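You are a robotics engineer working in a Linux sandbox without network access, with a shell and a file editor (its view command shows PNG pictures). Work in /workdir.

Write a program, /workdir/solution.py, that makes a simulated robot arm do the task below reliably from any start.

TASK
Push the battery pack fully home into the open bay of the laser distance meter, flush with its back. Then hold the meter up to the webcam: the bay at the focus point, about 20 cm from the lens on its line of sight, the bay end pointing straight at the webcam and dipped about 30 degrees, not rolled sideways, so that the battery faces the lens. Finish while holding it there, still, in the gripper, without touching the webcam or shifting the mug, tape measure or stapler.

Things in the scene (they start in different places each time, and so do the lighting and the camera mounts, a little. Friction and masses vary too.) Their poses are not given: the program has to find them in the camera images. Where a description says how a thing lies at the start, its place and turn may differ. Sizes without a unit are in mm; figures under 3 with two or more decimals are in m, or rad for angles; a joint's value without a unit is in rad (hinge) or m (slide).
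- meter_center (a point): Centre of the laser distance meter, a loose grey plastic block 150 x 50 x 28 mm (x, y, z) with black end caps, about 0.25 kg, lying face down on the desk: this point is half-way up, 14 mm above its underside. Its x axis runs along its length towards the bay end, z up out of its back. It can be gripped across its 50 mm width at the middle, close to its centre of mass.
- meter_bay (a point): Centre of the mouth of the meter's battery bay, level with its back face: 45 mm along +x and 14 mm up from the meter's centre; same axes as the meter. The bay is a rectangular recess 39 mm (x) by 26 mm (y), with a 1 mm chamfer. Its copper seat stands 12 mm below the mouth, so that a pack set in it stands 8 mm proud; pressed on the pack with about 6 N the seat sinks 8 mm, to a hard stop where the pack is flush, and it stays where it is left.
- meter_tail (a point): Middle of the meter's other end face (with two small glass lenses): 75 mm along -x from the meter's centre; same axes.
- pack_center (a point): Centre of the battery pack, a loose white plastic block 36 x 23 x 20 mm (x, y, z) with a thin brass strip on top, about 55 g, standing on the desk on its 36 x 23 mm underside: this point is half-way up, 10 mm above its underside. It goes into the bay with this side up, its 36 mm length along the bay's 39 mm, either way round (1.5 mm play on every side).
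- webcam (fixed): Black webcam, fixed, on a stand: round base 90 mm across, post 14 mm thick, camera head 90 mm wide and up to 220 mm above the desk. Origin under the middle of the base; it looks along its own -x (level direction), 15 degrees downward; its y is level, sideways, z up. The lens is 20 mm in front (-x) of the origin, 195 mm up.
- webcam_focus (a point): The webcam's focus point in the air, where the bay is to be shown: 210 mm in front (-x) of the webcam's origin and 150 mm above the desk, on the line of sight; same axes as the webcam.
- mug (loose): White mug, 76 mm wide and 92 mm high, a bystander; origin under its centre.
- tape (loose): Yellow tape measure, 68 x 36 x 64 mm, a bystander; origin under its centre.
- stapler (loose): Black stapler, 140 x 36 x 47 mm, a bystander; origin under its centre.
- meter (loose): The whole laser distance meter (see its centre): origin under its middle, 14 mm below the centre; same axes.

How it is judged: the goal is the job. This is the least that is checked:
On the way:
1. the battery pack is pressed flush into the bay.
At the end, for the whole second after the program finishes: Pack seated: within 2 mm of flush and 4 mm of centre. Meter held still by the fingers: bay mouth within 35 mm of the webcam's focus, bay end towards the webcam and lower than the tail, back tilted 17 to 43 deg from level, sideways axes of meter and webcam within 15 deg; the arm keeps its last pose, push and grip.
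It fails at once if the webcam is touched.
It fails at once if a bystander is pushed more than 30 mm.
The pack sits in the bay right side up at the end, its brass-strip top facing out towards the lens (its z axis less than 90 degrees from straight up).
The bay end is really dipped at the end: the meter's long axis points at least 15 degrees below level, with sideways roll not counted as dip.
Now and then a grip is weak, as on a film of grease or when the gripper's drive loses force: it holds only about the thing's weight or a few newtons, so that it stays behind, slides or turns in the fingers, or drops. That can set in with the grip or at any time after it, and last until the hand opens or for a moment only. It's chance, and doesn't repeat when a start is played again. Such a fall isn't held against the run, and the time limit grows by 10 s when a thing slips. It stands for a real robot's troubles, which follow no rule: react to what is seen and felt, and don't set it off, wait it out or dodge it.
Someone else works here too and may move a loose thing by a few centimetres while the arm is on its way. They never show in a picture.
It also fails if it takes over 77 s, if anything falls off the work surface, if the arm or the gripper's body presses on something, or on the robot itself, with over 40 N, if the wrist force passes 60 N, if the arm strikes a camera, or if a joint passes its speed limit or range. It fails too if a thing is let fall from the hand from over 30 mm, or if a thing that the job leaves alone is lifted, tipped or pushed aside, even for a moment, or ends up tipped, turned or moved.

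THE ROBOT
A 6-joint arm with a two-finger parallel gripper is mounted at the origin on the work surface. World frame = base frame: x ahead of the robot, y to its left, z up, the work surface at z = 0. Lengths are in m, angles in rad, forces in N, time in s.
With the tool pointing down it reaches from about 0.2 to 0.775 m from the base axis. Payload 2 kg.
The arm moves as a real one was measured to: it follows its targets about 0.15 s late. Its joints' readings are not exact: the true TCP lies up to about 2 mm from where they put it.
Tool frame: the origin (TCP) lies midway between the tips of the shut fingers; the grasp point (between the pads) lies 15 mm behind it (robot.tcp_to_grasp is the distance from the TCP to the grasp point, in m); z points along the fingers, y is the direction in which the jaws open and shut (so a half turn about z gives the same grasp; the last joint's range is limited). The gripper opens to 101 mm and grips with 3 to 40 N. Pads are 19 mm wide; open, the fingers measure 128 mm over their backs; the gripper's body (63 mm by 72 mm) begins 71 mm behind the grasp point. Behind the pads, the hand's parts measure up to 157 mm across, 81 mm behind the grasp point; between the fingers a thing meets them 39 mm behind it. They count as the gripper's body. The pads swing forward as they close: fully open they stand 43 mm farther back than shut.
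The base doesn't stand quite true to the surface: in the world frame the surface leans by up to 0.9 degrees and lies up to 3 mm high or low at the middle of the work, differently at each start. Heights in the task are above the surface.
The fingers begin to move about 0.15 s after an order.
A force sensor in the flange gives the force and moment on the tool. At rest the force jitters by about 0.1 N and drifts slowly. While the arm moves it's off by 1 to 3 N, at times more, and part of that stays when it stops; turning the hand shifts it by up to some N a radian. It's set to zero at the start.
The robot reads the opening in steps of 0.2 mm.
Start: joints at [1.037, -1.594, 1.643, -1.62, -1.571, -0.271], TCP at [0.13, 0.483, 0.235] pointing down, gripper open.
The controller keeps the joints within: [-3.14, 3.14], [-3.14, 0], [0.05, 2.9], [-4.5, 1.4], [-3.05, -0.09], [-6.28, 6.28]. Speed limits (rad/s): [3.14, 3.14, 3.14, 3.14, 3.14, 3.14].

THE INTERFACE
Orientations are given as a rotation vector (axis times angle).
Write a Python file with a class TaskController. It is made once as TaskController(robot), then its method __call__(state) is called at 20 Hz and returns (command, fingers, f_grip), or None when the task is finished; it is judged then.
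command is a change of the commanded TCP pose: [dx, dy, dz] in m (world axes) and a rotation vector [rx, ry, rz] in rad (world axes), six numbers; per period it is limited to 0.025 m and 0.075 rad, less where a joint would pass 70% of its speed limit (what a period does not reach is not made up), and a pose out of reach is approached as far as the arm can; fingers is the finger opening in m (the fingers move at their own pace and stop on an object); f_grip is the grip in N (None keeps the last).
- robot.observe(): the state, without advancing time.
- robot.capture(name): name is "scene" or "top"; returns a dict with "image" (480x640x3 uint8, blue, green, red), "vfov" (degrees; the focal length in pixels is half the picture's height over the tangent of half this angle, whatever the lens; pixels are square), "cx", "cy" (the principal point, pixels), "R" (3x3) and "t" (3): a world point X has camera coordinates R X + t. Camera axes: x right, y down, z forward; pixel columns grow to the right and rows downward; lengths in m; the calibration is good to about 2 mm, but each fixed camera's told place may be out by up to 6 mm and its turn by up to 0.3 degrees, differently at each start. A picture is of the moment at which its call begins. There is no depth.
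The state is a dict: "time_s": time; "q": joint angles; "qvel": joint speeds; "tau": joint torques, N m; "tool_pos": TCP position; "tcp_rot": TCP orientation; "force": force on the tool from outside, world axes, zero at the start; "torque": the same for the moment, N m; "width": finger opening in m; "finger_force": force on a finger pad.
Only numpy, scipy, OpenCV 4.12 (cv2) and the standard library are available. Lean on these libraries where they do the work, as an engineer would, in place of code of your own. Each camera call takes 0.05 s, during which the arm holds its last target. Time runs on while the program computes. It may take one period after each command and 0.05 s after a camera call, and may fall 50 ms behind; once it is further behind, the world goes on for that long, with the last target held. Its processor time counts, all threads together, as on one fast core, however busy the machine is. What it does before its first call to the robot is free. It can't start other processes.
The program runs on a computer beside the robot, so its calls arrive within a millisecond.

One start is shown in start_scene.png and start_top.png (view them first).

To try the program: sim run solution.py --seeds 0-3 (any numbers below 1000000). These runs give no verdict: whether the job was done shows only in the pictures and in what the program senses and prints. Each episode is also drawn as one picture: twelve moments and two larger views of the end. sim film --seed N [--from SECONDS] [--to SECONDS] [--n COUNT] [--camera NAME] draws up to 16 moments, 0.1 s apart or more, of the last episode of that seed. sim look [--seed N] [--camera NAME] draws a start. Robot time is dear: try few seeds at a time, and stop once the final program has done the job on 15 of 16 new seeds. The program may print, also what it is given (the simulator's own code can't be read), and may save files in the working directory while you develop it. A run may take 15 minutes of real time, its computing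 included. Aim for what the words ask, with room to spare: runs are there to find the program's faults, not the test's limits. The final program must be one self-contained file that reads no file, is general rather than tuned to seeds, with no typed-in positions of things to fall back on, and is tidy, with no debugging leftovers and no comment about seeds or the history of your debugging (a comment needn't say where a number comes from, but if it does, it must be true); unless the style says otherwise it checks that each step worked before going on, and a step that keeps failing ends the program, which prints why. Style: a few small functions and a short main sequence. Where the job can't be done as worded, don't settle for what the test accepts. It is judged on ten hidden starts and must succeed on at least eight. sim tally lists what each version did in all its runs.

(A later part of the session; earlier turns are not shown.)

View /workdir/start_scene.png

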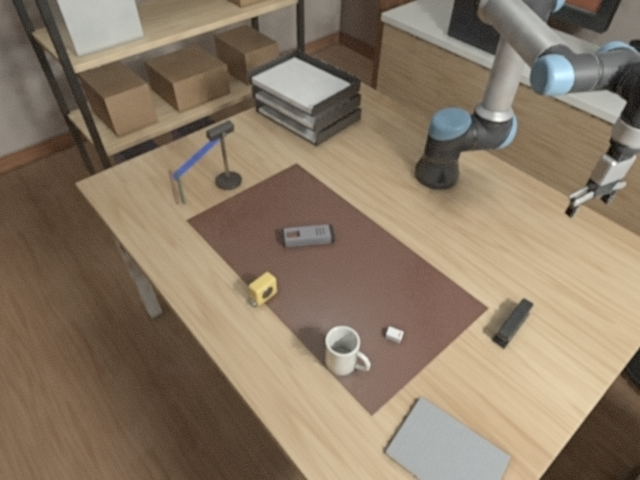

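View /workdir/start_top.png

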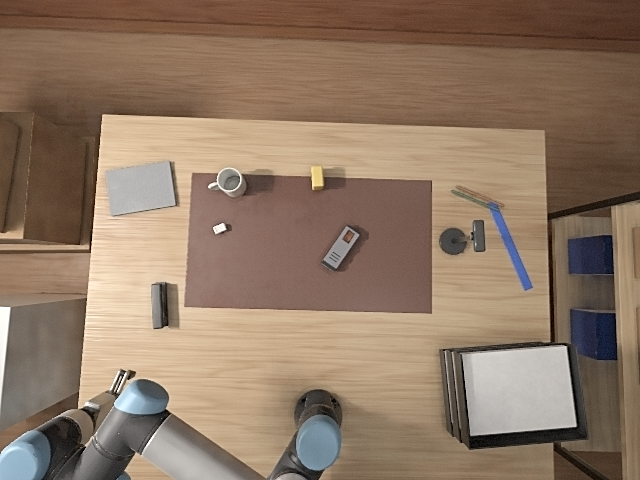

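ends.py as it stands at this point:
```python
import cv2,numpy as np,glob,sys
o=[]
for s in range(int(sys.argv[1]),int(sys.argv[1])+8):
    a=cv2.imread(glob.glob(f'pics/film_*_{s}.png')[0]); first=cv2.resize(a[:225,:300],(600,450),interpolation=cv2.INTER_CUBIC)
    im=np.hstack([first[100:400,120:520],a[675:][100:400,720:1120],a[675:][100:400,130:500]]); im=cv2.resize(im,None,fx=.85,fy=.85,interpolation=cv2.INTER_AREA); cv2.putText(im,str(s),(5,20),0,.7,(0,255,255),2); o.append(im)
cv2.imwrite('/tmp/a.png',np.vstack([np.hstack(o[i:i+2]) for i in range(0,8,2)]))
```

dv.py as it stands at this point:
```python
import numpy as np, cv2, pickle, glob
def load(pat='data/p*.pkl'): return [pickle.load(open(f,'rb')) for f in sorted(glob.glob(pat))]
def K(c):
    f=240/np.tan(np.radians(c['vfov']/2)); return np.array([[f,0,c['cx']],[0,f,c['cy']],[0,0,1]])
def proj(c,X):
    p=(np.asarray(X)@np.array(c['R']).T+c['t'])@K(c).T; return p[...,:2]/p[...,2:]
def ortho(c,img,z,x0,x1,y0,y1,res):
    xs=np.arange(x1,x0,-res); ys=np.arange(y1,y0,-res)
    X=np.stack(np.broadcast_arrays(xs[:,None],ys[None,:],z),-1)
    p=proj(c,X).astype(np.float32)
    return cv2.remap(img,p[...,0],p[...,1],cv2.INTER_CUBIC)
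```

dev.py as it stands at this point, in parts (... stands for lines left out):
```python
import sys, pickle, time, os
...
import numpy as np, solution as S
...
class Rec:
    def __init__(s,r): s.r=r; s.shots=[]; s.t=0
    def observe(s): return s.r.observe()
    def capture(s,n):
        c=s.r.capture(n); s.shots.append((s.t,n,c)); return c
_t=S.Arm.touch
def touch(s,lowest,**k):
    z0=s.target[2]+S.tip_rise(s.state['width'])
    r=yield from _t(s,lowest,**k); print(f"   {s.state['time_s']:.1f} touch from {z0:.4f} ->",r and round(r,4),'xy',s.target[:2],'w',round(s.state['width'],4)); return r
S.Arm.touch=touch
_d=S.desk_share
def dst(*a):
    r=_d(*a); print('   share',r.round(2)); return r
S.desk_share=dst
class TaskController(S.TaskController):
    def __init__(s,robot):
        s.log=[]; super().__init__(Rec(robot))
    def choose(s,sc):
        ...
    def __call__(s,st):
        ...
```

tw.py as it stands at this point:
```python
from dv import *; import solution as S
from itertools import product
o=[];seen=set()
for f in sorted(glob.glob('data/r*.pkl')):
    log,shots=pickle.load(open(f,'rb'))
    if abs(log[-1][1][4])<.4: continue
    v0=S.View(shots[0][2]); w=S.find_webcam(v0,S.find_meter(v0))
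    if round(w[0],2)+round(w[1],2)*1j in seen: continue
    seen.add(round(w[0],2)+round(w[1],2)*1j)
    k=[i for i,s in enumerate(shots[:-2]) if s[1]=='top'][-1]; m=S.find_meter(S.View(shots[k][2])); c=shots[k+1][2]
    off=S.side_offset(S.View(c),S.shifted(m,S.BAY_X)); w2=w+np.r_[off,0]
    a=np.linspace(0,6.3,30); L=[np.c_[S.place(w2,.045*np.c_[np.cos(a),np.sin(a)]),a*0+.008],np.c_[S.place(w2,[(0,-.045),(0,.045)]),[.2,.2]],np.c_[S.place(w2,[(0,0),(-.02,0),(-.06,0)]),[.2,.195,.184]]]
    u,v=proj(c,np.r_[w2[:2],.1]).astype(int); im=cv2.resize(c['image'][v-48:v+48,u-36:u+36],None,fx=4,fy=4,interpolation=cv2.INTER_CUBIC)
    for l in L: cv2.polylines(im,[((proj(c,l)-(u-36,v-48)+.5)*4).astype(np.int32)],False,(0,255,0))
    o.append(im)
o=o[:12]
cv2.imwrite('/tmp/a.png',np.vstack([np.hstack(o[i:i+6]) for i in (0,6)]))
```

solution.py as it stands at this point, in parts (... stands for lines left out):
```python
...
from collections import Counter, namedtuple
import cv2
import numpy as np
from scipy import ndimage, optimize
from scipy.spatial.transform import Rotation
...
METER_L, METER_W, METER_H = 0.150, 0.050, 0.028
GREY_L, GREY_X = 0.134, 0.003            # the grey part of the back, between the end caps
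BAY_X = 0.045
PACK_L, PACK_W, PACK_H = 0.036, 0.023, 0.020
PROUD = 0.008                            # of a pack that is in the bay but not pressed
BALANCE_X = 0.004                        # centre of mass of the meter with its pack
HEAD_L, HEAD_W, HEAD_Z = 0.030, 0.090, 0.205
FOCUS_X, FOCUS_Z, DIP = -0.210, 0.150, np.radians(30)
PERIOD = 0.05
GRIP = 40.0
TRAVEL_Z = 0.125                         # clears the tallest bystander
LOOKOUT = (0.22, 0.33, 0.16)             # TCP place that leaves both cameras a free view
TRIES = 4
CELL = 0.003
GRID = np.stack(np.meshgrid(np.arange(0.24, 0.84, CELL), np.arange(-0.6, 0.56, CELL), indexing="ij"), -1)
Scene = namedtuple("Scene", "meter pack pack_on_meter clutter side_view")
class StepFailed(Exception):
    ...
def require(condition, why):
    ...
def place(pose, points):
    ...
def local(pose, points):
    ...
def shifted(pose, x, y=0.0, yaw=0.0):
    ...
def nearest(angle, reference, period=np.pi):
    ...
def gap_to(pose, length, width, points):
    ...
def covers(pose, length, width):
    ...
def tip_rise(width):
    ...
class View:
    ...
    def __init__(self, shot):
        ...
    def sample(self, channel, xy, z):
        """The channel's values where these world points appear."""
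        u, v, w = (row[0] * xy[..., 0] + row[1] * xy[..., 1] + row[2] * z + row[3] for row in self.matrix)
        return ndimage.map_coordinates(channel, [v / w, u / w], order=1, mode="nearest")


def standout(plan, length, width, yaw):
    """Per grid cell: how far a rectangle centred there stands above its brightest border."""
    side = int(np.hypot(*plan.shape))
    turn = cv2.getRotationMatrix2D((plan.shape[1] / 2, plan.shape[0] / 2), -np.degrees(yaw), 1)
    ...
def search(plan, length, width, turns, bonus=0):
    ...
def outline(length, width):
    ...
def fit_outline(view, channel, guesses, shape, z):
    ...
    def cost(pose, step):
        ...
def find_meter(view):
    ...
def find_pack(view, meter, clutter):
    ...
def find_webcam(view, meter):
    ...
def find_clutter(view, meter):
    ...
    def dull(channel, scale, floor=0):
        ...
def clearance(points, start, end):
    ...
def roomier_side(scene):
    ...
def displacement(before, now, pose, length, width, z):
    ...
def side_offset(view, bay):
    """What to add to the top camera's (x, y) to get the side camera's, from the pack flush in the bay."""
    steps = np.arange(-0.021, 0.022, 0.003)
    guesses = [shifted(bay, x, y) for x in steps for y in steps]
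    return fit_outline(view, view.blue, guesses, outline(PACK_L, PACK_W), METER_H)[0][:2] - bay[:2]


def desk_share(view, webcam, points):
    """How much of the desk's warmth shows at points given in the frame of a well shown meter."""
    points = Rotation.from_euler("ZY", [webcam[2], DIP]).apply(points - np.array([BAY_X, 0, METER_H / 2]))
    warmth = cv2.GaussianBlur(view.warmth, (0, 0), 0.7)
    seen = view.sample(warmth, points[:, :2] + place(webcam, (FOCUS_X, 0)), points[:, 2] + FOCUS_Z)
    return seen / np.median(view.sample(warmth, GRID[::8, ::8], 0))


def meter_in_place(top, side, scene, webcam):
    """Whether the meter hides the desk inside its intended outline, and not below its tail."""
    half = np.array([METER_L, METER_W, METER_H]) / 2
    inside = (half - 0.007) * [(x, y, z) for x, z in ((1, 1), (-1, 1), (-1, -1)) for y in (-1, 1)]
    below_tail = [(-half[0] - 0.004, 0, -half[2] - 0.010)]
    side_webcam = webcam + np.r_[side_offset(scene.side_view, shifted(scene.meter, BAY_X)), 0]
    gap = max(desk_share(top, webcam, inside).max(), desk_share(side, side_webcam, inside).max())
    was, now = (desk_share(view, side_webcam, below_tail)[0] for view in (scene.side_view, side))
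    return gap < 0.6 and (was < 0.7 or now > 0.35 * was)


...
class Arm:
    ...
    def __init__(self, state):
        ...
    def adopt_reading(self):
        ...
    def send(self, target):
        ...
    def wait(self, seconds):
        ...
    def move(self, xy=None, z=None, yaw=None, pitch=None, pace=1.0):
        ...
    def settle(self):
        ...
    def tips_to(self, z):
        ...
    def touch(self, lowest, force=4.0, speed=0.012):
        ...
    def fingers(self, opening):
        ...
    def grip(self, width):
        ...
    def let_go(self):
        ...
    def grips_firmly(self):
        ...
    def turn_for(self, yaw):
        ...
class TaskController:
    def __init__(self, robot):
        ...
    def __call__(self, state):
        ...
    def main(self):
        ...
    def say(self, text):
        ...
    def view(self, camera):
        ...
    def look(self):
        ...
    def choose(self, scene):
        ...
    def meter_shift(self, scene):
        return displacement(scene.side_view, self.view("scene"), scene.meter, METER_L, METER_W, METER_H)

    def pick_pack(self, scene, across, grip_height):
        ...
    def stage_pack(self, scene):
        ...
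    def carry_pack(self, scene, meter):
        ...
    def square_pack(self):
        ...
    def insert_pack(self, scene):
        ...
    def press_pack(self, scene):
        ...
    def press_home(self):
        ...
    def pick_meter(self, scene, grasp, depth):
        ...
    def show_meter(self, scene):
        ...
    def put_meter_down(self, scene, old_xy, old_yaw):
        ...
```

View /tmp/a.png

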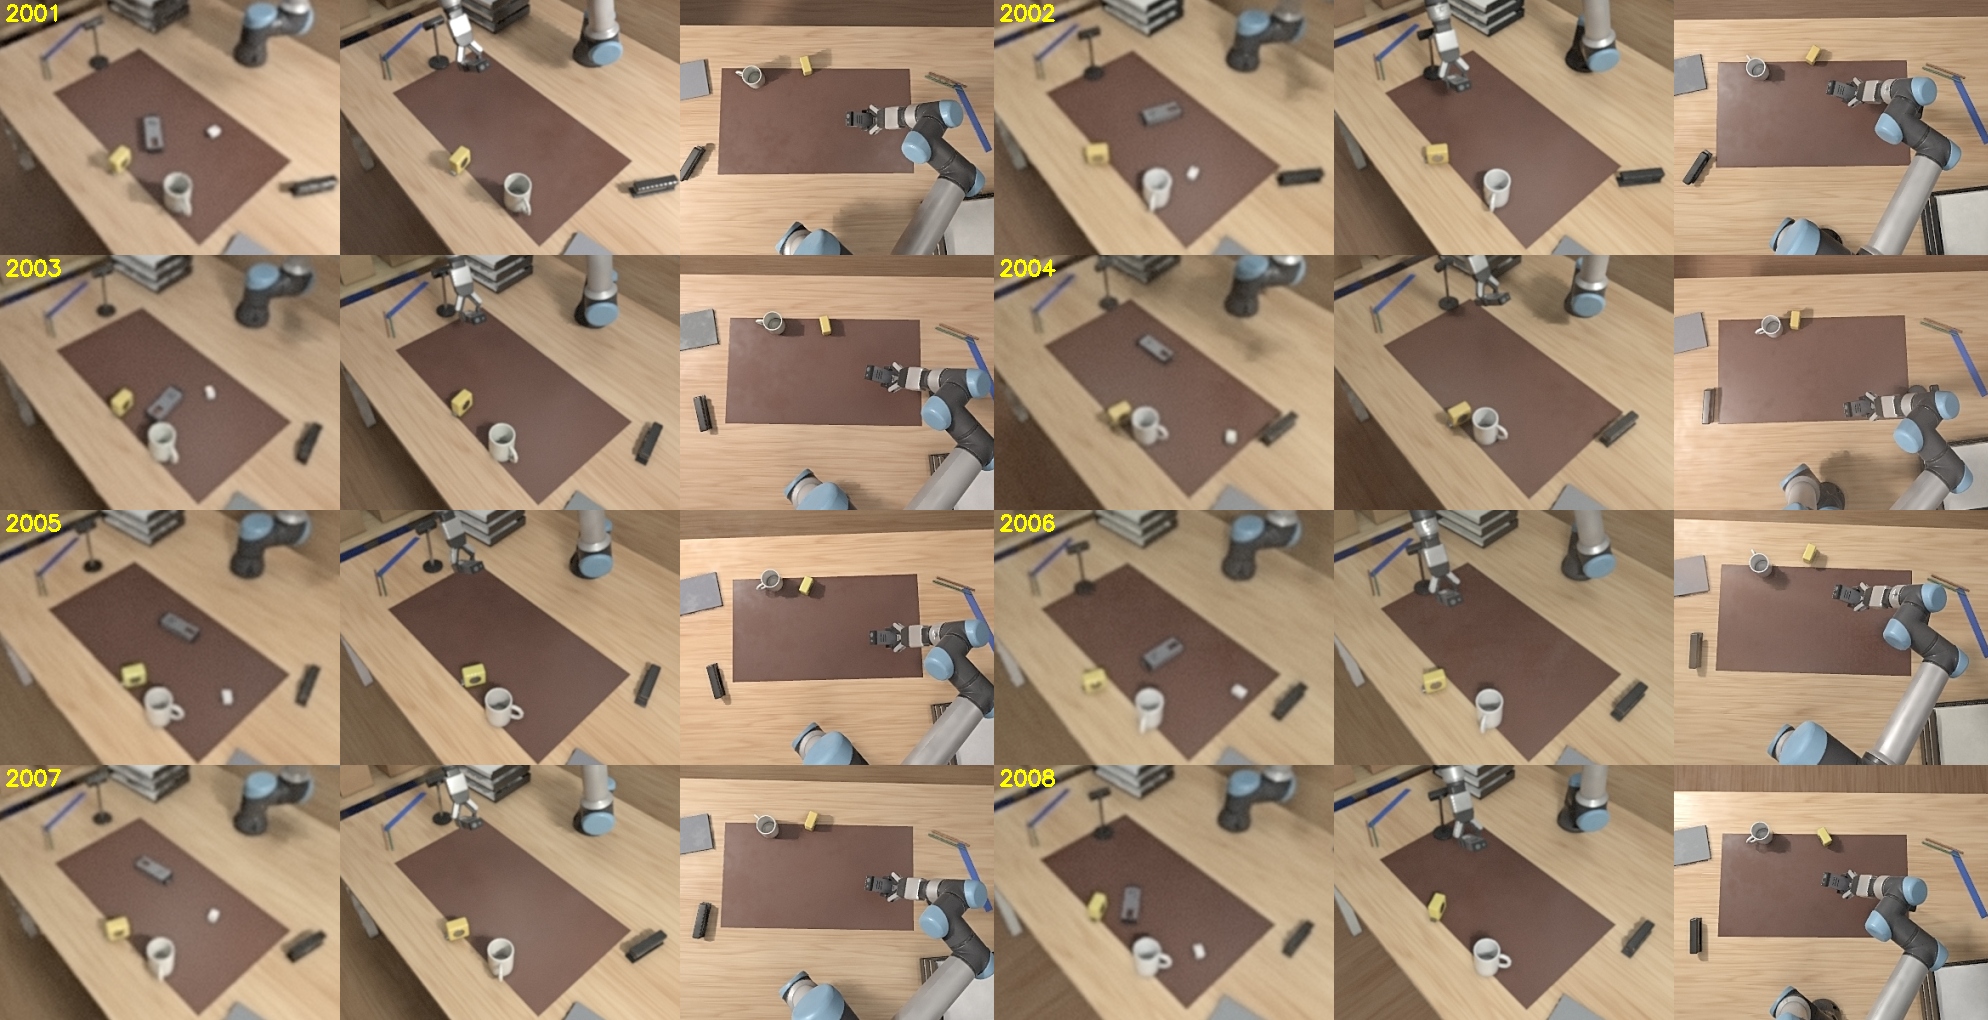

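```bash
cd /workdir; sim run solution.py --seeds 2009-2016; python3 ends.py 2009
```

View /tmp/a.png

```text
seed 2009: ran (48.52 s, 0.42 s of it while the program computed)
  peaks (forces smoothed over 0.04 s; joint_speed as a share of its limit): {'wrist_N': 16.73, 'joint_speed': 0.49}; upsets: ['pack was moved 31 mm at 1.9 s']
  printed:
      0.8 s  stage_pack
      2.5 s  stage_pack failed: the pack has been moved
      4.1 s  stage_pack
     22.0 s  insert_pack
     33.9 s  pack pressed to +0.4 mm from flush
     36.2 s  show_meter
     47.2 s  done: the meter is seen in place before the webcam
seed 2010: ran (42.23 s, 0.53 s of it while the program computed)
  peaks (forces smoothed over 0.04 s; joint_speed as a share of its limit): {'wrist_N': 26.24, 'joint_speed': 0.56}
  printed:
      0.8 s  stage_pack
     17.8 s  insert_pack
     29.8 s  pack pressed to -0.3 mm from flush
     31.9 s  show_meter
     40.9 s  done: the meter is seen in place before the webcam
seed 2011: ran (49.26 s, 0.41 s of it while the program computed)
  peaks (forces smoothed over 0.04 s; joint_speed as a share of its limit): {'wrist_N': 20.69, 'joint_speed': 0.55}; upsets: ['pack was moved 30 mm at 1.9 s']
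  printed:
      0.8 s  stage_pack
      2.4 s  stage_pack failed: the pack has been moved
      3.6 s  stage_pack
     21.8 s  insert_pack
     33.8 s  pack pressed to +0.3 mm from flush
     36.0 s  show_meter
     48.0 s  done: the meter is seen in place before the webcam
seed 2012: ran (45.57 s, 0.37 s of it while the program computed)
  peaks (forces smoothed over 0.04 s; joint_speed as a share of its limit): {'wrist_N': 19.24, 'joint_speed': 0.48}
  printed:
      0.8 s  stage_pack
     18.9 s  insert_pack
     30.4 s  pack pressed to -0.7 mm from flush
     32.5 s  show_meter
     44.3 s  done: the meter is seen in place before the webcam
seed 2013: ran (64.16 s, 0.56 s of it while the program computed)
  peaks (forces smoothed over 0.04 s; joint_speed as a share of its limit): {'wrist_N': 24.58, 'joint_speed': 0.55}; upsets: ['pack was moved 24 mm at 1.4 s']
  printed:
      0.8 s  stage_pack
      2.1 s  stage_pack failed: the pack has been moved
      3.1 s  stage_pack
     18.1 s  stage_pack failed: gripped 29.0 mm instead of 36 mm
     20.3 s  stage_pack
     37.0 s  insert_pack
     48.5 s  pack pressed to -0.4 mm from flush
     50.6 s  show_meter
     62.9 s  done: the meter is seen in place before the webcam
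seed 2014: ran (46.33 s, 0.38 s of it while the program computed)
  peaks (forces smoothed over 0.04 s; joint_speed as a share of its limit): {'wrist_N': 19.19, 'joint_speed': 0.57}; upsets: ['pack was moved 28 mm at 2.0 s']
  printed:
      0.8 s  stage_pack
      3.0 s  stage_pack failed: the pack has been moved
      4.4 s  stage_pack
     22.3 s  insert_pack
     34.2 s  pack pressed to -0.6 mm from flush
     36.3 s  show_meter
     45.0 s  done: the meter is seen in place before the webcam
seed 2015: ran (44.86 s, 0.46 s of it while the program computed)
  peaks (forces smoothed over 0.04 s; joint_speed as a share of its limit): {'wrist_N': 21.51, 'joint_speed': 0.57}; upsets: ['pack was moved 31 mm at 1.7 s']
  printed:
      0.8 s  stage_pack
      2.5 s  stage_pack failed: the pack has been moved
      3.6 s  stage_pack
     21.4 s  insert_pack
     33.2 s  pack pressed to +0.5 mm from flush
     35.3 s  show_meter
     43.6 s  done: the meter is seen in place before the webcam
seed 2016: ran (44.71 s, 0.21 s of it while the program computed)
  peaks (forces smoothed over 0.04 s; joint_speed as a share of its limit): {'wrist_N': 30.08, 'joint_speed': 0.44}; upsets: ['pack was moved 34 mm at 1.9 s']
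  printed:
      0.8 s  stage_pack
      2.4 s  stage_pack failed: the pack has been moved
      3.7 s  stage_pack
     20.8 s  insert_pack
     32.5 s  pack pressed to -0.1 mm from flush
     34.5 s  show_meter
     43.4 s  done: the meter is seen in place before the webcam
seed 2009 drawn, picture: /workdir/pics/film_43_2009.png
seed 2010 drawn, picture: /workdir/pics/film_43_2010.png
seed 2011 drawn, picture: /workdir/pics/film_43_2011.png
seed 2012 drawn, picture: /workdir/pics/film_43_2012.png
seed 2013 drawn, picture: /workdir/pics/film_43_2013.png
seed 2014 drawn, picture: /workdir/pics/film_43_2014.png
seed 2015 drawn, picture: /workdir/pics/film_43_2015.png
seed 2016 drawn, picture: /workdir/pics/film_43_2016.png
8 run
```

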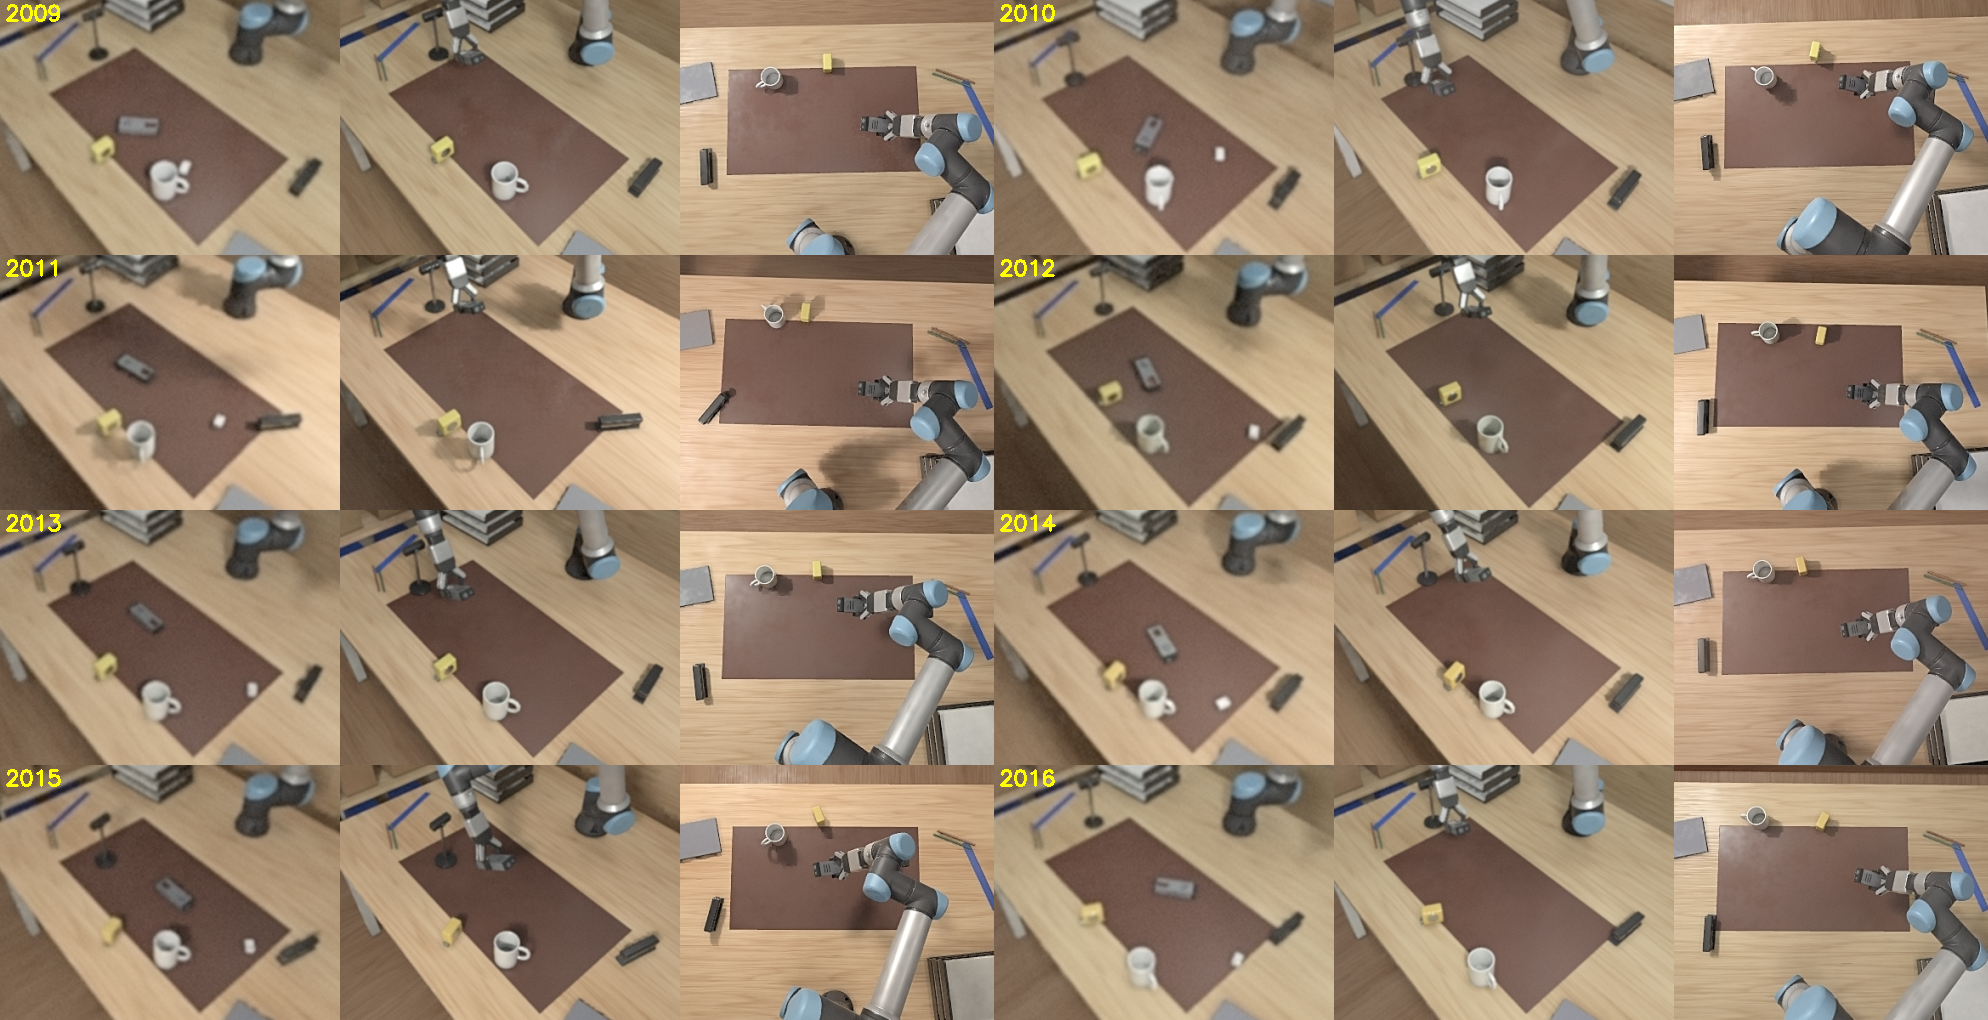

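```bash
cd /workdir; sim film --seed 2013 --from 9.5 --to 18.5 --n 16 --camera scene; cp $(ls -t pics/*.png | head -1) /tmp/f1.png; for t in 20.1 36.8 50.4; do sim film --seed 2013 --from $t --to $t --n 1 --camera top; cp $(ls -t pics/*.png | head -1) /tmp/t$t.png; done; python3 -c "
import cv2,numpy as np
a=cv2.imread('/tmp/f1.png'); print(a.shape); h,w=a.shape[0]//4,a.shape[1]//4
T=[cv2.resize(a[r*h:(r+1)*h,c*w:(c+1)*w][int(h*.35):int(h*.75),int(w*.38):int(w*.72)],(300,265),interpolation=cv2.INTER_CUBIC) for r in range(4) for c in range(4)]
b=np.vstack([np.hstack(T[i:i+4]) for i in range(0,16,4)])
c=np.hstack([cv2.resize(cv2.imread(f'/tmp/t{t}.png')[190:290,250:350],(400,400),interpolation=cv2.INTER_CUBIC) for t in (20.1,36.8,50.4)])
cv2.imwrite('/tmp/a.png',np.vstack([b,c]))"; sim tally solution.py; grep -nE "seed|debug|open\(|TODO" solution.py; wc -l solution.py
```

View /tmp/a.png

```text
picture: /workdir/pics/part_1_2013.png
picture: /workdir/pics/part_2_2013.png
picture: /workdir/pics/part_3_2013.png
picture: /workdir/pics/part_4_2013.png
(900, 1200, 3)
version 1, probe.py: 6 runs, on seeds 0-5; peak wrist force 0 N, highest fall 0 mm, largest shift of a thing to be left alone 0 mm
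version 2, exp1.py: 1 runs, on seeds 2; peak wrist force 46 N, highest fall 0 mm, largest shift of a thing to be left alone 0 mm
version 3, dev.py: 2 runs, on seeds 0-1; peak wrist force 19 N, highest fall 1 mm, largest shift of a thing to be left alone 0 mm
version 4, dev.py: 4 runs, on seeds 2-5; peak wrist force 19 N, highest fall 1 mm, largest shift of a thing to be left alone 0 mm
version 5, dev.py: 4 runs, on seeds 5,106,111,130; peak wrist force 26 N, highest fall 1 mm, largest shift of a thing to be left alone 0 mm
version 6, f2.py: 2 runs, on seeds 101; peak wrist force 63 N, highest fall 5 mm, largest shift of a thing to be left alone 1 mm
version 7, f3.py: 2 runs, on seeds 102,118; peak wrist force 33 N, highest fall 98 mm, largest shift of a thing to be left alone 0 mm
version 8, f1.py: 1 runs, on seeds 119; peak wrist force 29 N, highest fall 1 mm, largest shift of a thing to be left alone 0 mm
version 9, f4.py: 4 runs, on seeds 120,127; peak wrist force 28 N, highest fall 88 mm, largest shift of a thing to be left alone 0 mm
version 10, f2.py: 1 runs, on seeds 101; peak wrist force 16 N, highest fall 2 mm, largest shift of a thing to be left alone 0 mm
version 11, solution.py as it stands: 16 runs, on seeds 2001-2016; peak wrist force 32 N, highest fall 13 mm, largest shift of a thing to be left alone 0 mm
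596 solution.py
```

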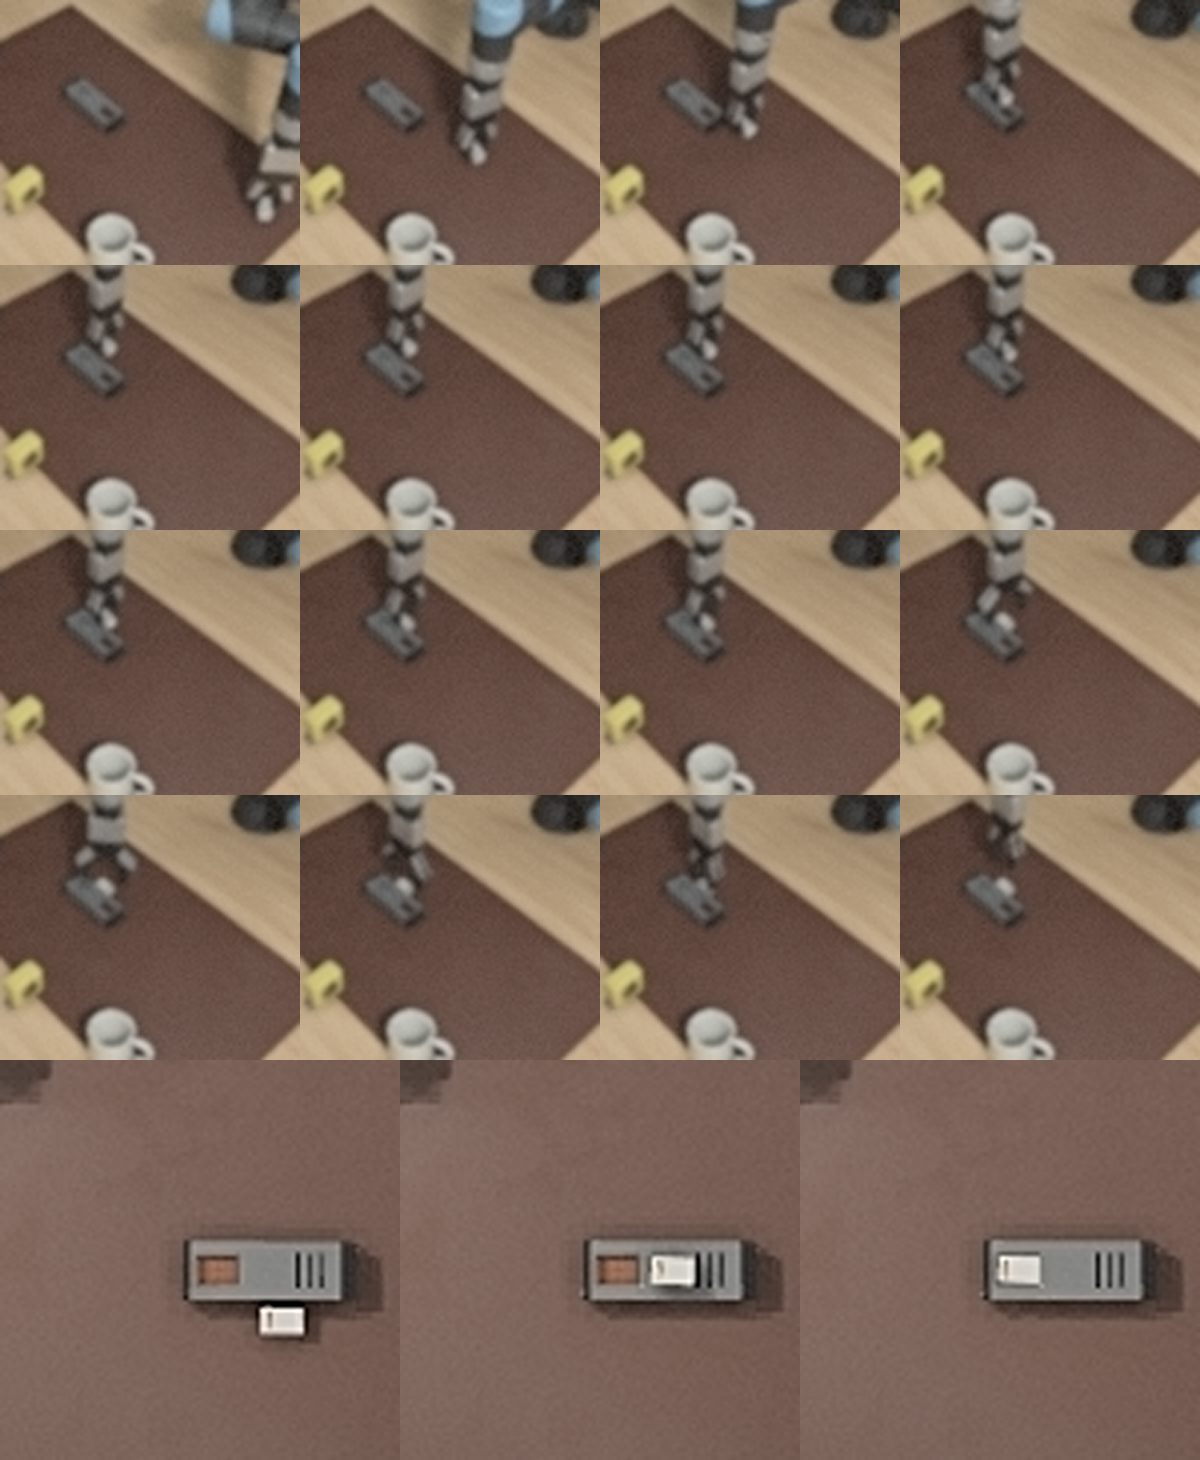

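```bash
cd /workdir; python3 - <<'E'
s=open('solution.py').read()
def rep(a,b,n=1):
    global s
    assert s.count(a)==n,a
    s=s.replace(a,b)
rep('''        return ndimage.map_coordinates(channel, [v / w, u / w], order=1, mode="nearest")
''','''        return ndimage.map_coordinates(channel, [v / w, u / w], order=1, mode="nearest")

    def desk_share(self, xy, z):
        """About 1 where the desk shows at these points, about 0 where a grey thing hides it."""
        warmth = cv2.GaussianBlur(self.warmth, (0, 0), 0.7)
        return self.sample(warmth, xy, z) / np.median(self.sample(warmth, GRID[::8, ::8], 0))
''')
a=s.index("def desk_share(view"); b=s.index("def meter_in_place")
s=s[:a]+'''def share_around_shown(view, webcam, points):
    """The desk's share at points given in the frame of a well shown meter."""
    points = Rotation.from_euler("ZY", [webcam[2], DIP]).apply(points - np.array([BAY_X, 0, METER_H / 2]))
    return view.desk_share(points[:, :2] + place(webcam, (FOCUS_X, 0)), points[:, 2] + FOCUS_Z)


'''+s[b:]
rep("max(desk_share(top, webcam, inside).max(), desk_share(side, side_webcam, inside).max())","max(share_around_shown(top, webcam, inside).max(), share_around_shown(side, side_webcam, inside).max())")
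rep("(desk_share(view, side_webcam","(share_around_shown(view, side_webcam")
rep('''        return displacement(scene.side_view, self.view("scene"), scene.meter, METER_L, METER_W, METER_H)
''','''        """The hand may hide part of the meter, so a shift counts only if desk shows where it lay."""
        now, cells = self.view("scene"), GRID[covers(scene.meter, METER_L, METER_W)]
        bared = now.desk_share(cells, METER_H) - scene.side_view.desk_share(cells, METER_H) > 0.5
        if bared.sum() < 10:
            return np.zeros(2)
        return displacement(scene.side_view, now, scene.meter, METER_L, METER_W, METER_H)
''')
open('solution.py','w').write(s)
d=open('dev.py').read().replace("S.desk_share","S.share_around_shown"); open('dev.py','w').write(d)
E
awk 'length>120' solution.py
cat > tg.py <<'E'
from dv import *; import solution as S
still=[];moved=[];err=[];rng=np.random.default_rng(0)
for f in sorted(glob.glob('data/r*.pkl')):
    log,shots=pickle.load(open(f,'rb')); T=np.array([l[0]['time_s'] for l in log])
    for k,(t,n,c) in enumerate(shots):
        l=log[np.argmin(abs(T-t))]
        if abs(l[1][4])>.1: continue
        if n=='top': m=S.find_meter(S.View(c)); ref=k+1; cells=S.GRID[S.covers(m,.15,.05)]
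        elif k!=ref and np.linalg.norm(l[1][:2]-m[:2])<.06:
            b,now=S.View(shots[ref][2]),S.View(c)
            still.append(int((now.desk_share(cells,.028)-b.desk_share(cells,.028)>.5).sum()))
            a=rng.uniform(0,6.28); d=.02*np.array([np.cos(a),np.sin(a),0]); c2=dict(c); c2['t']=c['t']-np.array(c['R'])@d; n2=S.View(c2)
            moved.append(int((n2.desk_share(cells,.028)-b.desk_share(cells,.028)>.5).sum()))
            err.append(round(1e3*np.linalg.norm(S.displacement(b,n2,m,.15,.05,.028)-d[:2])))
print('unmoved',still,'\nshifted 20 mm',moved,'\nerror mm',err)
log,_=pickle.load(open('data/r1799219091310335637.pkl','rb'))
print([(round(l[0]['time_s'],1),round(l[0]['tool_pos'][2],3),round(l[0]['width'],4)) for l in log[::2] if 7<l[0]['time_s']<8.4])
E
python3 tg.py | sed 's/np.float64//g'
```

```text
unmoved [0, 0, 0, 0, 0, 0, 0, 0, 0, 0, 0, 0, 0, 0, 0, 0, 0, 0, 0, 0, 0, 0, 0, 0, 0, 0, 0, 0, 0, 0, 0, 0, 0, 0, 0, 0, 0, 0, 0, 0, 0, 0, 0, 17, 0, 0, 0, 0, 0, 0, 0, 0, 0, 0, 0] 
shifted 20 mm [62, 139, 103, 136, 177, 236, 119, 74, 287, 184, 304, 299, 178, 121, 135, 103, 112, 121, 360, 133, 128, 288, 327, 269, 212, 299, 141, 136, 341, 81, 157, 140, 47, 285, 92, 92, 199, 165, 384, 126, 165, 221, 304, 326, 371, 353, 131, 66, 45, 245, 118, 117, 301, 311, 125] 
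error mm [4, 2, 1, 2, 2, 1, 2, 2, 0, 3, 1, 1, 3, 2, 1, 2, 2, 2, 1, 0, 2, 1, 0, 3, 1, 1, 1, 1, 1, 3, 1, 1, 2, 1, 1, 1, 1, 2, 1, 0, 1, 1, 2, 2, 1, 1, 1, 1, 1, 1, 20, 1, 1, 0, 1]
[(7.1, (0.0), 0.0215), (7.2, (0.014), 0.0215), (7.3, (0.041), 0.0215), (7.4, (0.074), 0.0215), (7.5, (0.103), 0.0215), (7.6, (0.118), 0.0215), (7.7, (0.123), 0.0215), (7.8, (0.125), 0.0215), (7.9, (0.125), 0.0215), (8.0, (0.125), 0.0215), (8.1, (0.125), 0.0234), (8.2, (0.125), 0.0236), (8.3, (0.125), 0.0161), (8.4, (0.125), 0.0161)]
```

```bash
cd /workdir; sed -i 's/bared.sum() < 10/bared.sum() < 30/' solution.py; sim run solution.py --seeds 3001-3008 | grep -v drawn; python3 ends.py 3001
```

View /tmp/a.png

```text
seed 3001: ran (42.96 s, 0.56 s of it while the program computed)
  peaks (forces smoothed over 0.04 s; joint_speed as a share of its limit): {'wrist_N': 29.43, 'joint_speed': 0.46}
  printed:
      0.8 s  stage_pack
     18.2 s  insert_pack
     30.1 s  pack pressed to -0.0 mm from flush
     32.1 s  show_meter
     41.7 s  done: the meter is seen in place before the webcam
seed 3002: ran (46.61 s, 0.36 s of it while the program computed)
  peaks (forces smoothed over 0.04 s; joint_speed as a share of its limit): {'wrist_N': 22.03, 'joint_speed': 0.58}
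  printed:
      0.8 s  stage_pack
     18.5 s  insert_pack
     30.7 s  pack pressed to -0.2 mm from flush
     33.1 s  show_meter
     45.3 s  done: the meter is seen in place before the webcam
seed 3003: ran (52.37 s, 0.32 s of it while the program computed)
  peaks (forces smoothed over 0.04 s; joint_speed as a share of its limit): {'wrist_N': 23.78, 'joint_speed': 0.59}
  printed:
      0.8 s  stage_pack
     17.4 s  insert_pack
     29.4 s  pack pressed to +0.2 mm from flush
     31.7 s  show_meter
     39.4 s  show_meter failed: the grip has gone weak
     41.7 s  show_meter
     51.1 s  done: the meter is seen in place before the webcam
seed 3004: ran (41.68 s, 0.28 s of it while the program computed)
  peaks (forces smoothed over 0.04 s; joint_speed as a share of its limit): {'wrist_N': 31.2, 'joint_speed': 0.44}
  printed:
      0.8 s  stage_pack
     17.7 s  insert_pack
     29.5 s  pack pressed to +0.3 mm from flush
     31.6 s  show_meter
     40.4 s  done: the meter is seen in place before the webcam
seed 3005: ran (46.03 s, 0.58 s of it while the program computed)
  peaks (forces smoothed over 0.04 s; joint_speed as a share of its limit): {'wrist_N': 17.37, 'joint_speed': 0.44}; upsets: ['pack was moved 35 mm at 2.4 s']
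  printed:
      0.8 s  stage_pack
      3.0 s  stage_pack failed: the pack has been moved
      4.6 s  stage_pack
     21.2 s  insert_pack
     33.1 s  pack pressed to -0.6 mm from flush
     35.3 s  show_meter
     44.7 s  done: the meter is seen in place before the webcam
seed 3006: ran (47.68 s, 0.57 s of it while the program computed)
  peaks (forces smoothed over 0.04 s; joint_speed as a share of its limit): {'wrist_N': 22.86, 'joint_speed': 0.45}; upsets: ['pack was moved 27 mm at 2.1 s']
  printed:
      0.8 s  stage_pack
      2.7 s  stage_pack failed: the pack has been moved
      4.1 s  stage_pack
     21.7 s  insert_pack
     33.5 s  pack pressed to -0.1 mm from flush
     35.5 s  show_meter
     46.4 s  done: the meter is seen in place before the webcam
seed 3007: ran (45.26 s, 0.61 s of it while the program computed)
  peaks (forces smoothed over 0.04 s; joint_speed as a share of its limit): {'wrist_N': 30.21, 'joint_speed': 0.44}; upsets: ['pack was moved 22 mm at 2.0 s']
  printed:
      0.8 s  stage_pack
      2.6 s  stage_pack failed: the pack has been moved
      3.9 s  stage_pack
     21.6 s  insert_pack
     32.5 s  pack pressed to +0.0 mm from flush
     34.5 s  show_meter
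     44.0 s  done: the meter is seen in place before the webcam
seed 3008: ran (47.43 s, 0.42 s of it while the program computed)
  peaks (forces smoothed over 0.04 s; joint_speed as a share of its limit): {'wrist_N': 22.67, 'joint_speed': 0.44}; upsets: ['pack was moved 26 mm at 1.7 s']
  printed:
      0.8 s  stage_pack
      2.2 s  stage_pack failed: the pack has been moved
      3.5 s  stage_pack
     21.4 s  insert_pack
     33.6 s  pack pressed to -0.1 mm from flush
     36.1 s  show_meter
     46.1 s  done: the meter is seen in place before the webcam
8 run
```

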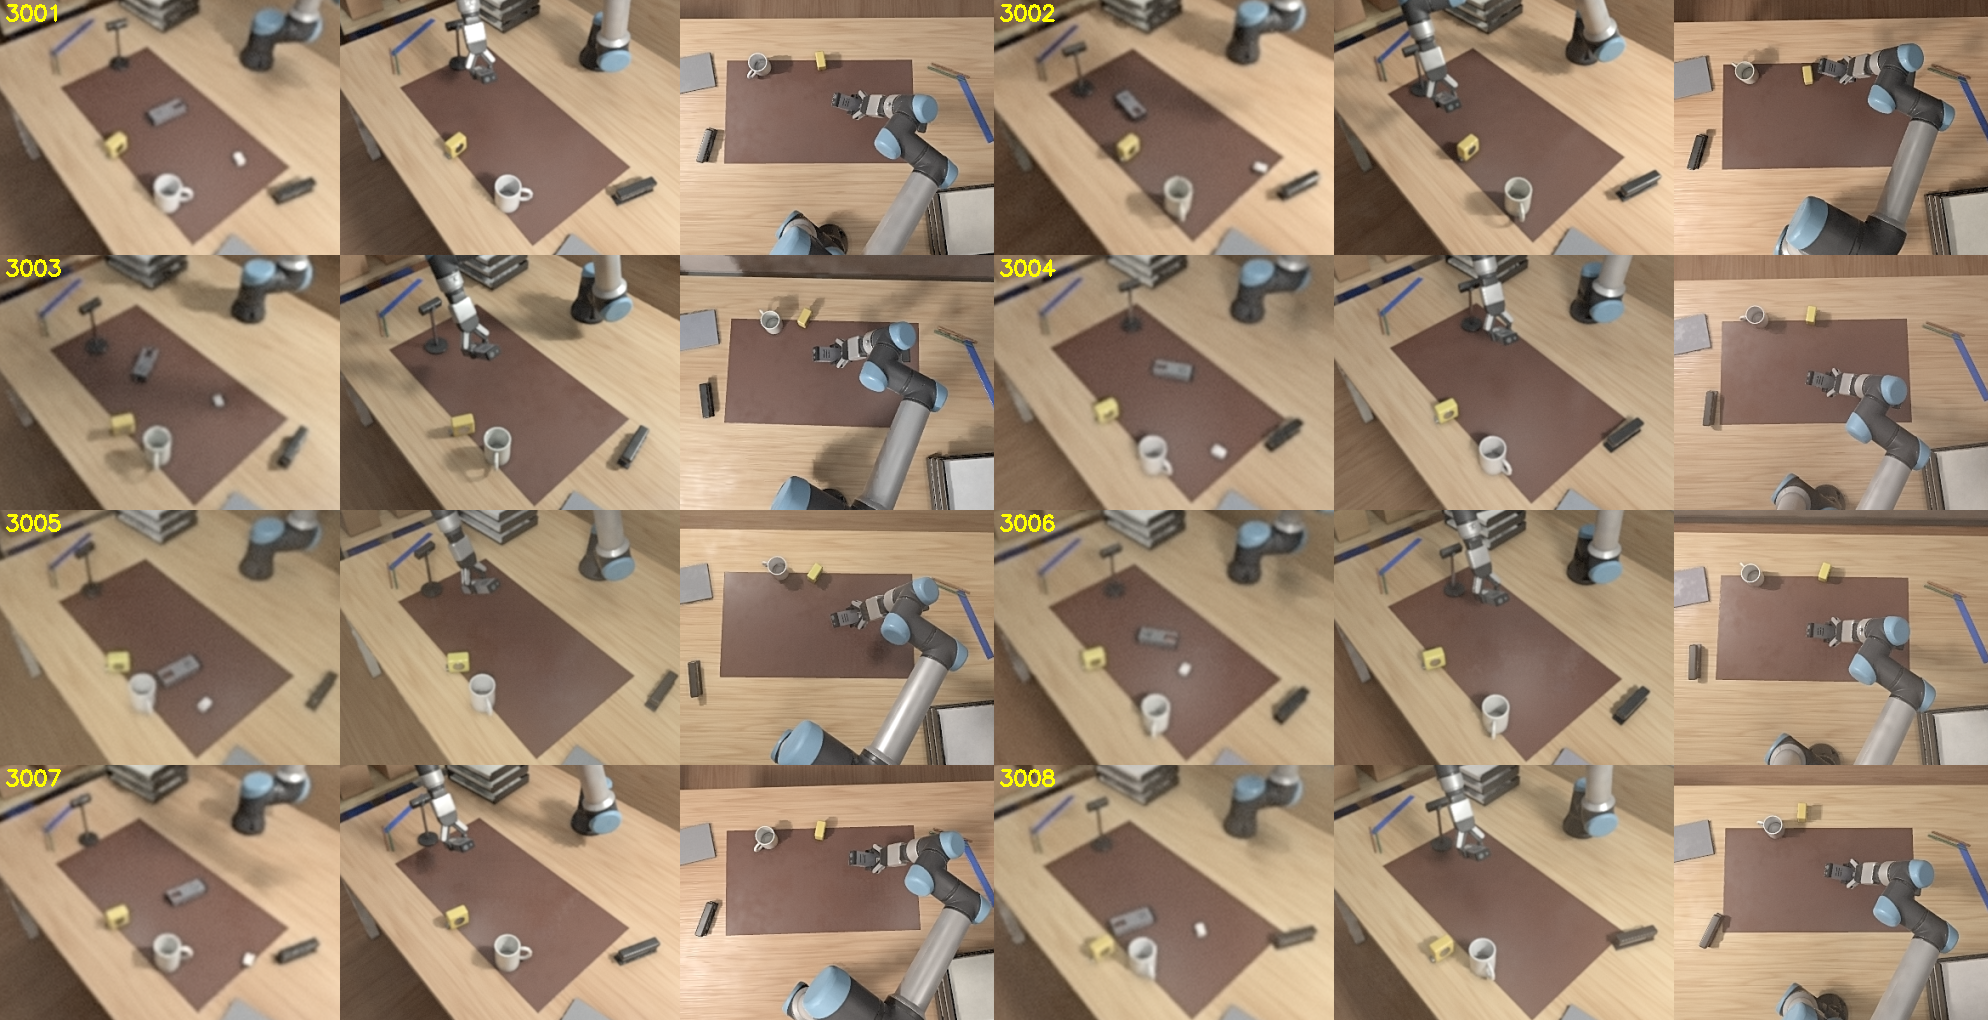

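```bash
cd /workdir; sim run solution.py --seeds 3009-3016 | grep -v drawn; python3 ends.py 3009; sim tally solution.py | tail -2; mkdir -p dev && mv dev.py dv.py vis.py probe.py exp1.py f[1-4].py t?.py mk.py by.py show.py ends.py o[1-3] data looks dev/; rm -rf __pycache__; ls
```

View /tmp/a.png

```text
seed 3009: ran (47.65 s, 0.5 s of it while the program computed)
  peaks (forces smoothed over 0.04 s; joint_speed as a share of its limit): {'wrist_N': 22.58, 'joint_speed': 0.44}; upsets: ['pack was moved 21 mm at 1.9 s']
  printed:
      0.8 s  stage_pack
      2.6 s  stage_pack failed: the pack has been moved
      4.0 s  stage_pack
     22.0 s  insert_pack
     34.1 s  pack pressed to -0.2 mm from flush
     36.7 s  show_meter
     46.4 s  done: the meter is seen in place before the webcam
seed 3010: ran (48.33 s, 0.33 s of it while the program computed)
  peaks (forces smoothed over 0.04 s; joint_speed as a share of its limit): {'wrist_N': 24.57, 'joint_speed': 0.55}; upsets: ['pack was moved 18 mm at 1.6 s']
  printed:
      0.8 s  stage_pack
      2.2 s  stage_pack failed: the pack has been moved
      3.5 s  stage_pack
     21.4 s  insert_pack
     33.4 s  pack pressed to -0.4 mm from flush
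     35.6 s  show_meter
     47.0 s  done: the meter is seen in place before the webcam
seed 3011: ran (47.47 s, 0.72 s of it while the program computed)
  peaks (forces smoothed over 0.04 s; joint_speed as a share of its limit): {'wrist_N': 22.23, 'joint_speed': 0.44}; upsets: ['pack was moved 27 mm at 1.8 s']
  printed:
      0.8 s  stage_pack
      2.4 s  stage_pack failed: the pack has been moved
      3.9 s  stage_pack
     21.4 s  insert_pack
     32.8 s  pack pressed to -0.2 mm from flush
     34.9 s  show_meter
     46.2 s  done: the meter is seen in place before the webcam
seed 3012: ran (43.47 s, 0.52 s of it while the program computed)
  peaks (forces smoothed over 0.04 s; joint_speed as a share of its limit): {'wrist_N': 29.29, 'joint_speed': 0.44}
  printed:
      0.8 s  stage_pack
     17.8 s  insert_pack
     29.8 s  pack pressed to +0.3 mm from flush
     31.8 s  show_meter
     42.2 s  done: the meter is seen in place before the webcam
seed 3013: ran (45.59 s, 0.54 s of it while the program computed)
  peaks (forces smoothed over 0.04 s; joint_speed as a share of its limit): {'wrist_N': 35.23, 'joint_speed': 0.62}
  printed:
      0.8 s  stage_pack
     19.1 s  insert_pack
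     33.1 s  pack pressed to -0.3 mm from flush
     35.6 s  show_meter
     44.3 s  done: the meter is seen in place before the webcam
seed 3014: ran (65.89 s, 0.44 s of it while the program computed)
  peaks (forces smoothed over 0.04 s; joint_speed as a share of its limit): {'wrist_N': 29.67, 'joint_speed': 0.44}; upsets: ['pack was moved 22 mm at 1.6 s']
  printed:
      0.8 s  stage_pack
      3.0 s  stage_pack failed: the pack has been moved
      3.7 s  stage_pack
     20.8 s  insert_pack
     35.8 s  insert_pack failed: the pack does not enter the bay
     38.3 s  insert_pack
     50.3 s  pack pressed to -0.2 mm from flush
     52.6 s  show_meter
     64.6 s  done: the meter is seen in place before the webcam
seed 3015: ran (45.73 s, 0.42 s of it while the program computed)
  peaks (forces smoothed over 0.04 s; joint_speed as a share of its limit): {'wrist_N': 27.91, 'joint_speed': 0.59}; upsets: ['pack was moved 17 mm at 1.4 s']
  printed:
      0.8 s  stage_pack
      2.0 s  stage_pack failed: the pack has been moved
      3.2 s  stage_pack
     20.6 s  insert_pack
     32.5 s  pack pressed to -0.1 mm from flush
     34.6 s  show_meter
     44.4 s  done: the meter is seen in place before the webcam
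seed 3016: ran (44.62 s, 0.62 s of it while the program computed)
  peaks (forces smoothed over 0.04 s; joint_speed as a share of its limit): {'wrist_N': 22.08, 'joint_speed': 0.59}; upsets: ['pack was moved 30 mm at 1.8 s']
  printed:
      0.8 s  stage_pack
      2.4 s  stage_pack failed: the pack has been moved
      3.5 s  stage_pack
     20.7 s  insert_pack
     32.4 s  pack pressed to -0.1 mm from flush
     34.7 s  show_meter
     43.3 s  done: the meter is seen in place before the webcam
8 run
version 11, solution.py: 16 runs, on seeds 2001-2016; peak wrist force 32 N, highest fall 13 mm, largest shift of a thing to be left alone 0 mm
version 12, solution.py as it stands: 16 runs, on seeds 3001-3016; peak wrist force 35 N, highest fall 1 mm, largest shift of a thing to be left alone 0 mm
dev
pics
solution.py
start_scene.png
start_top.png
```

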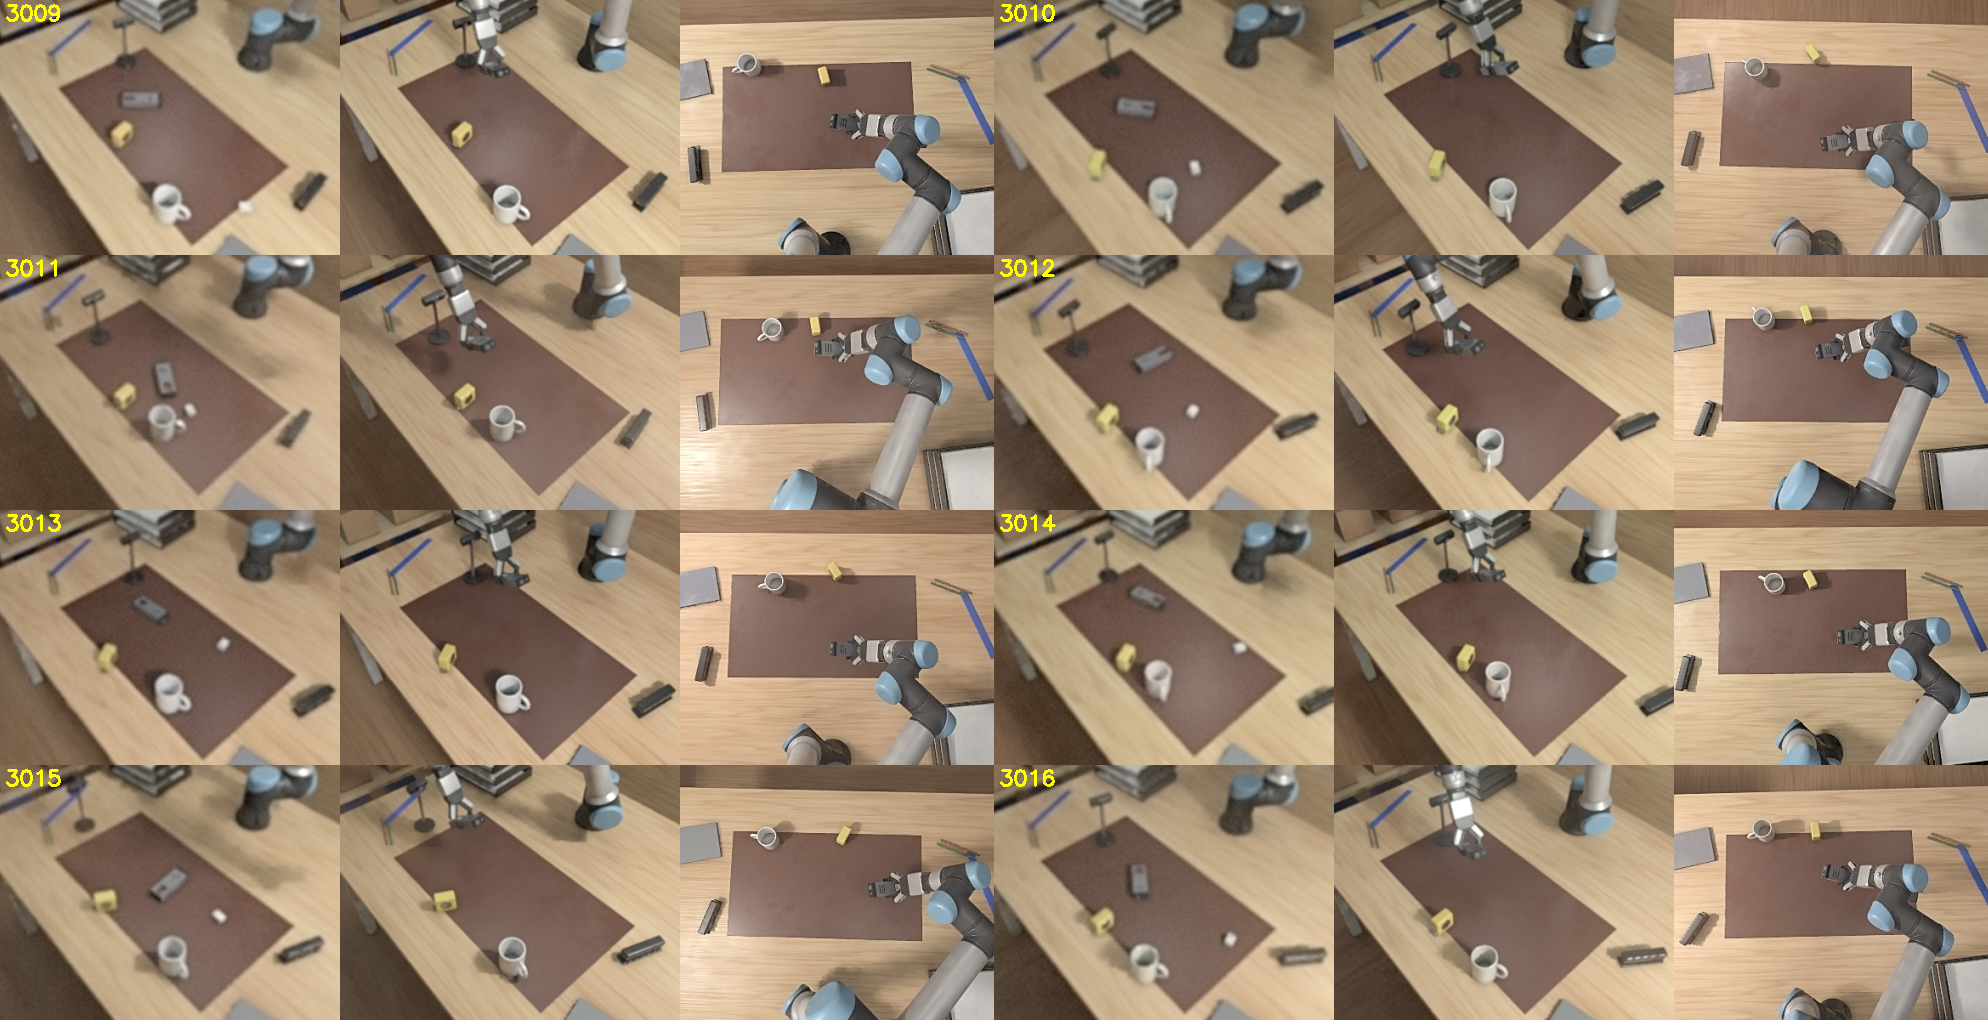

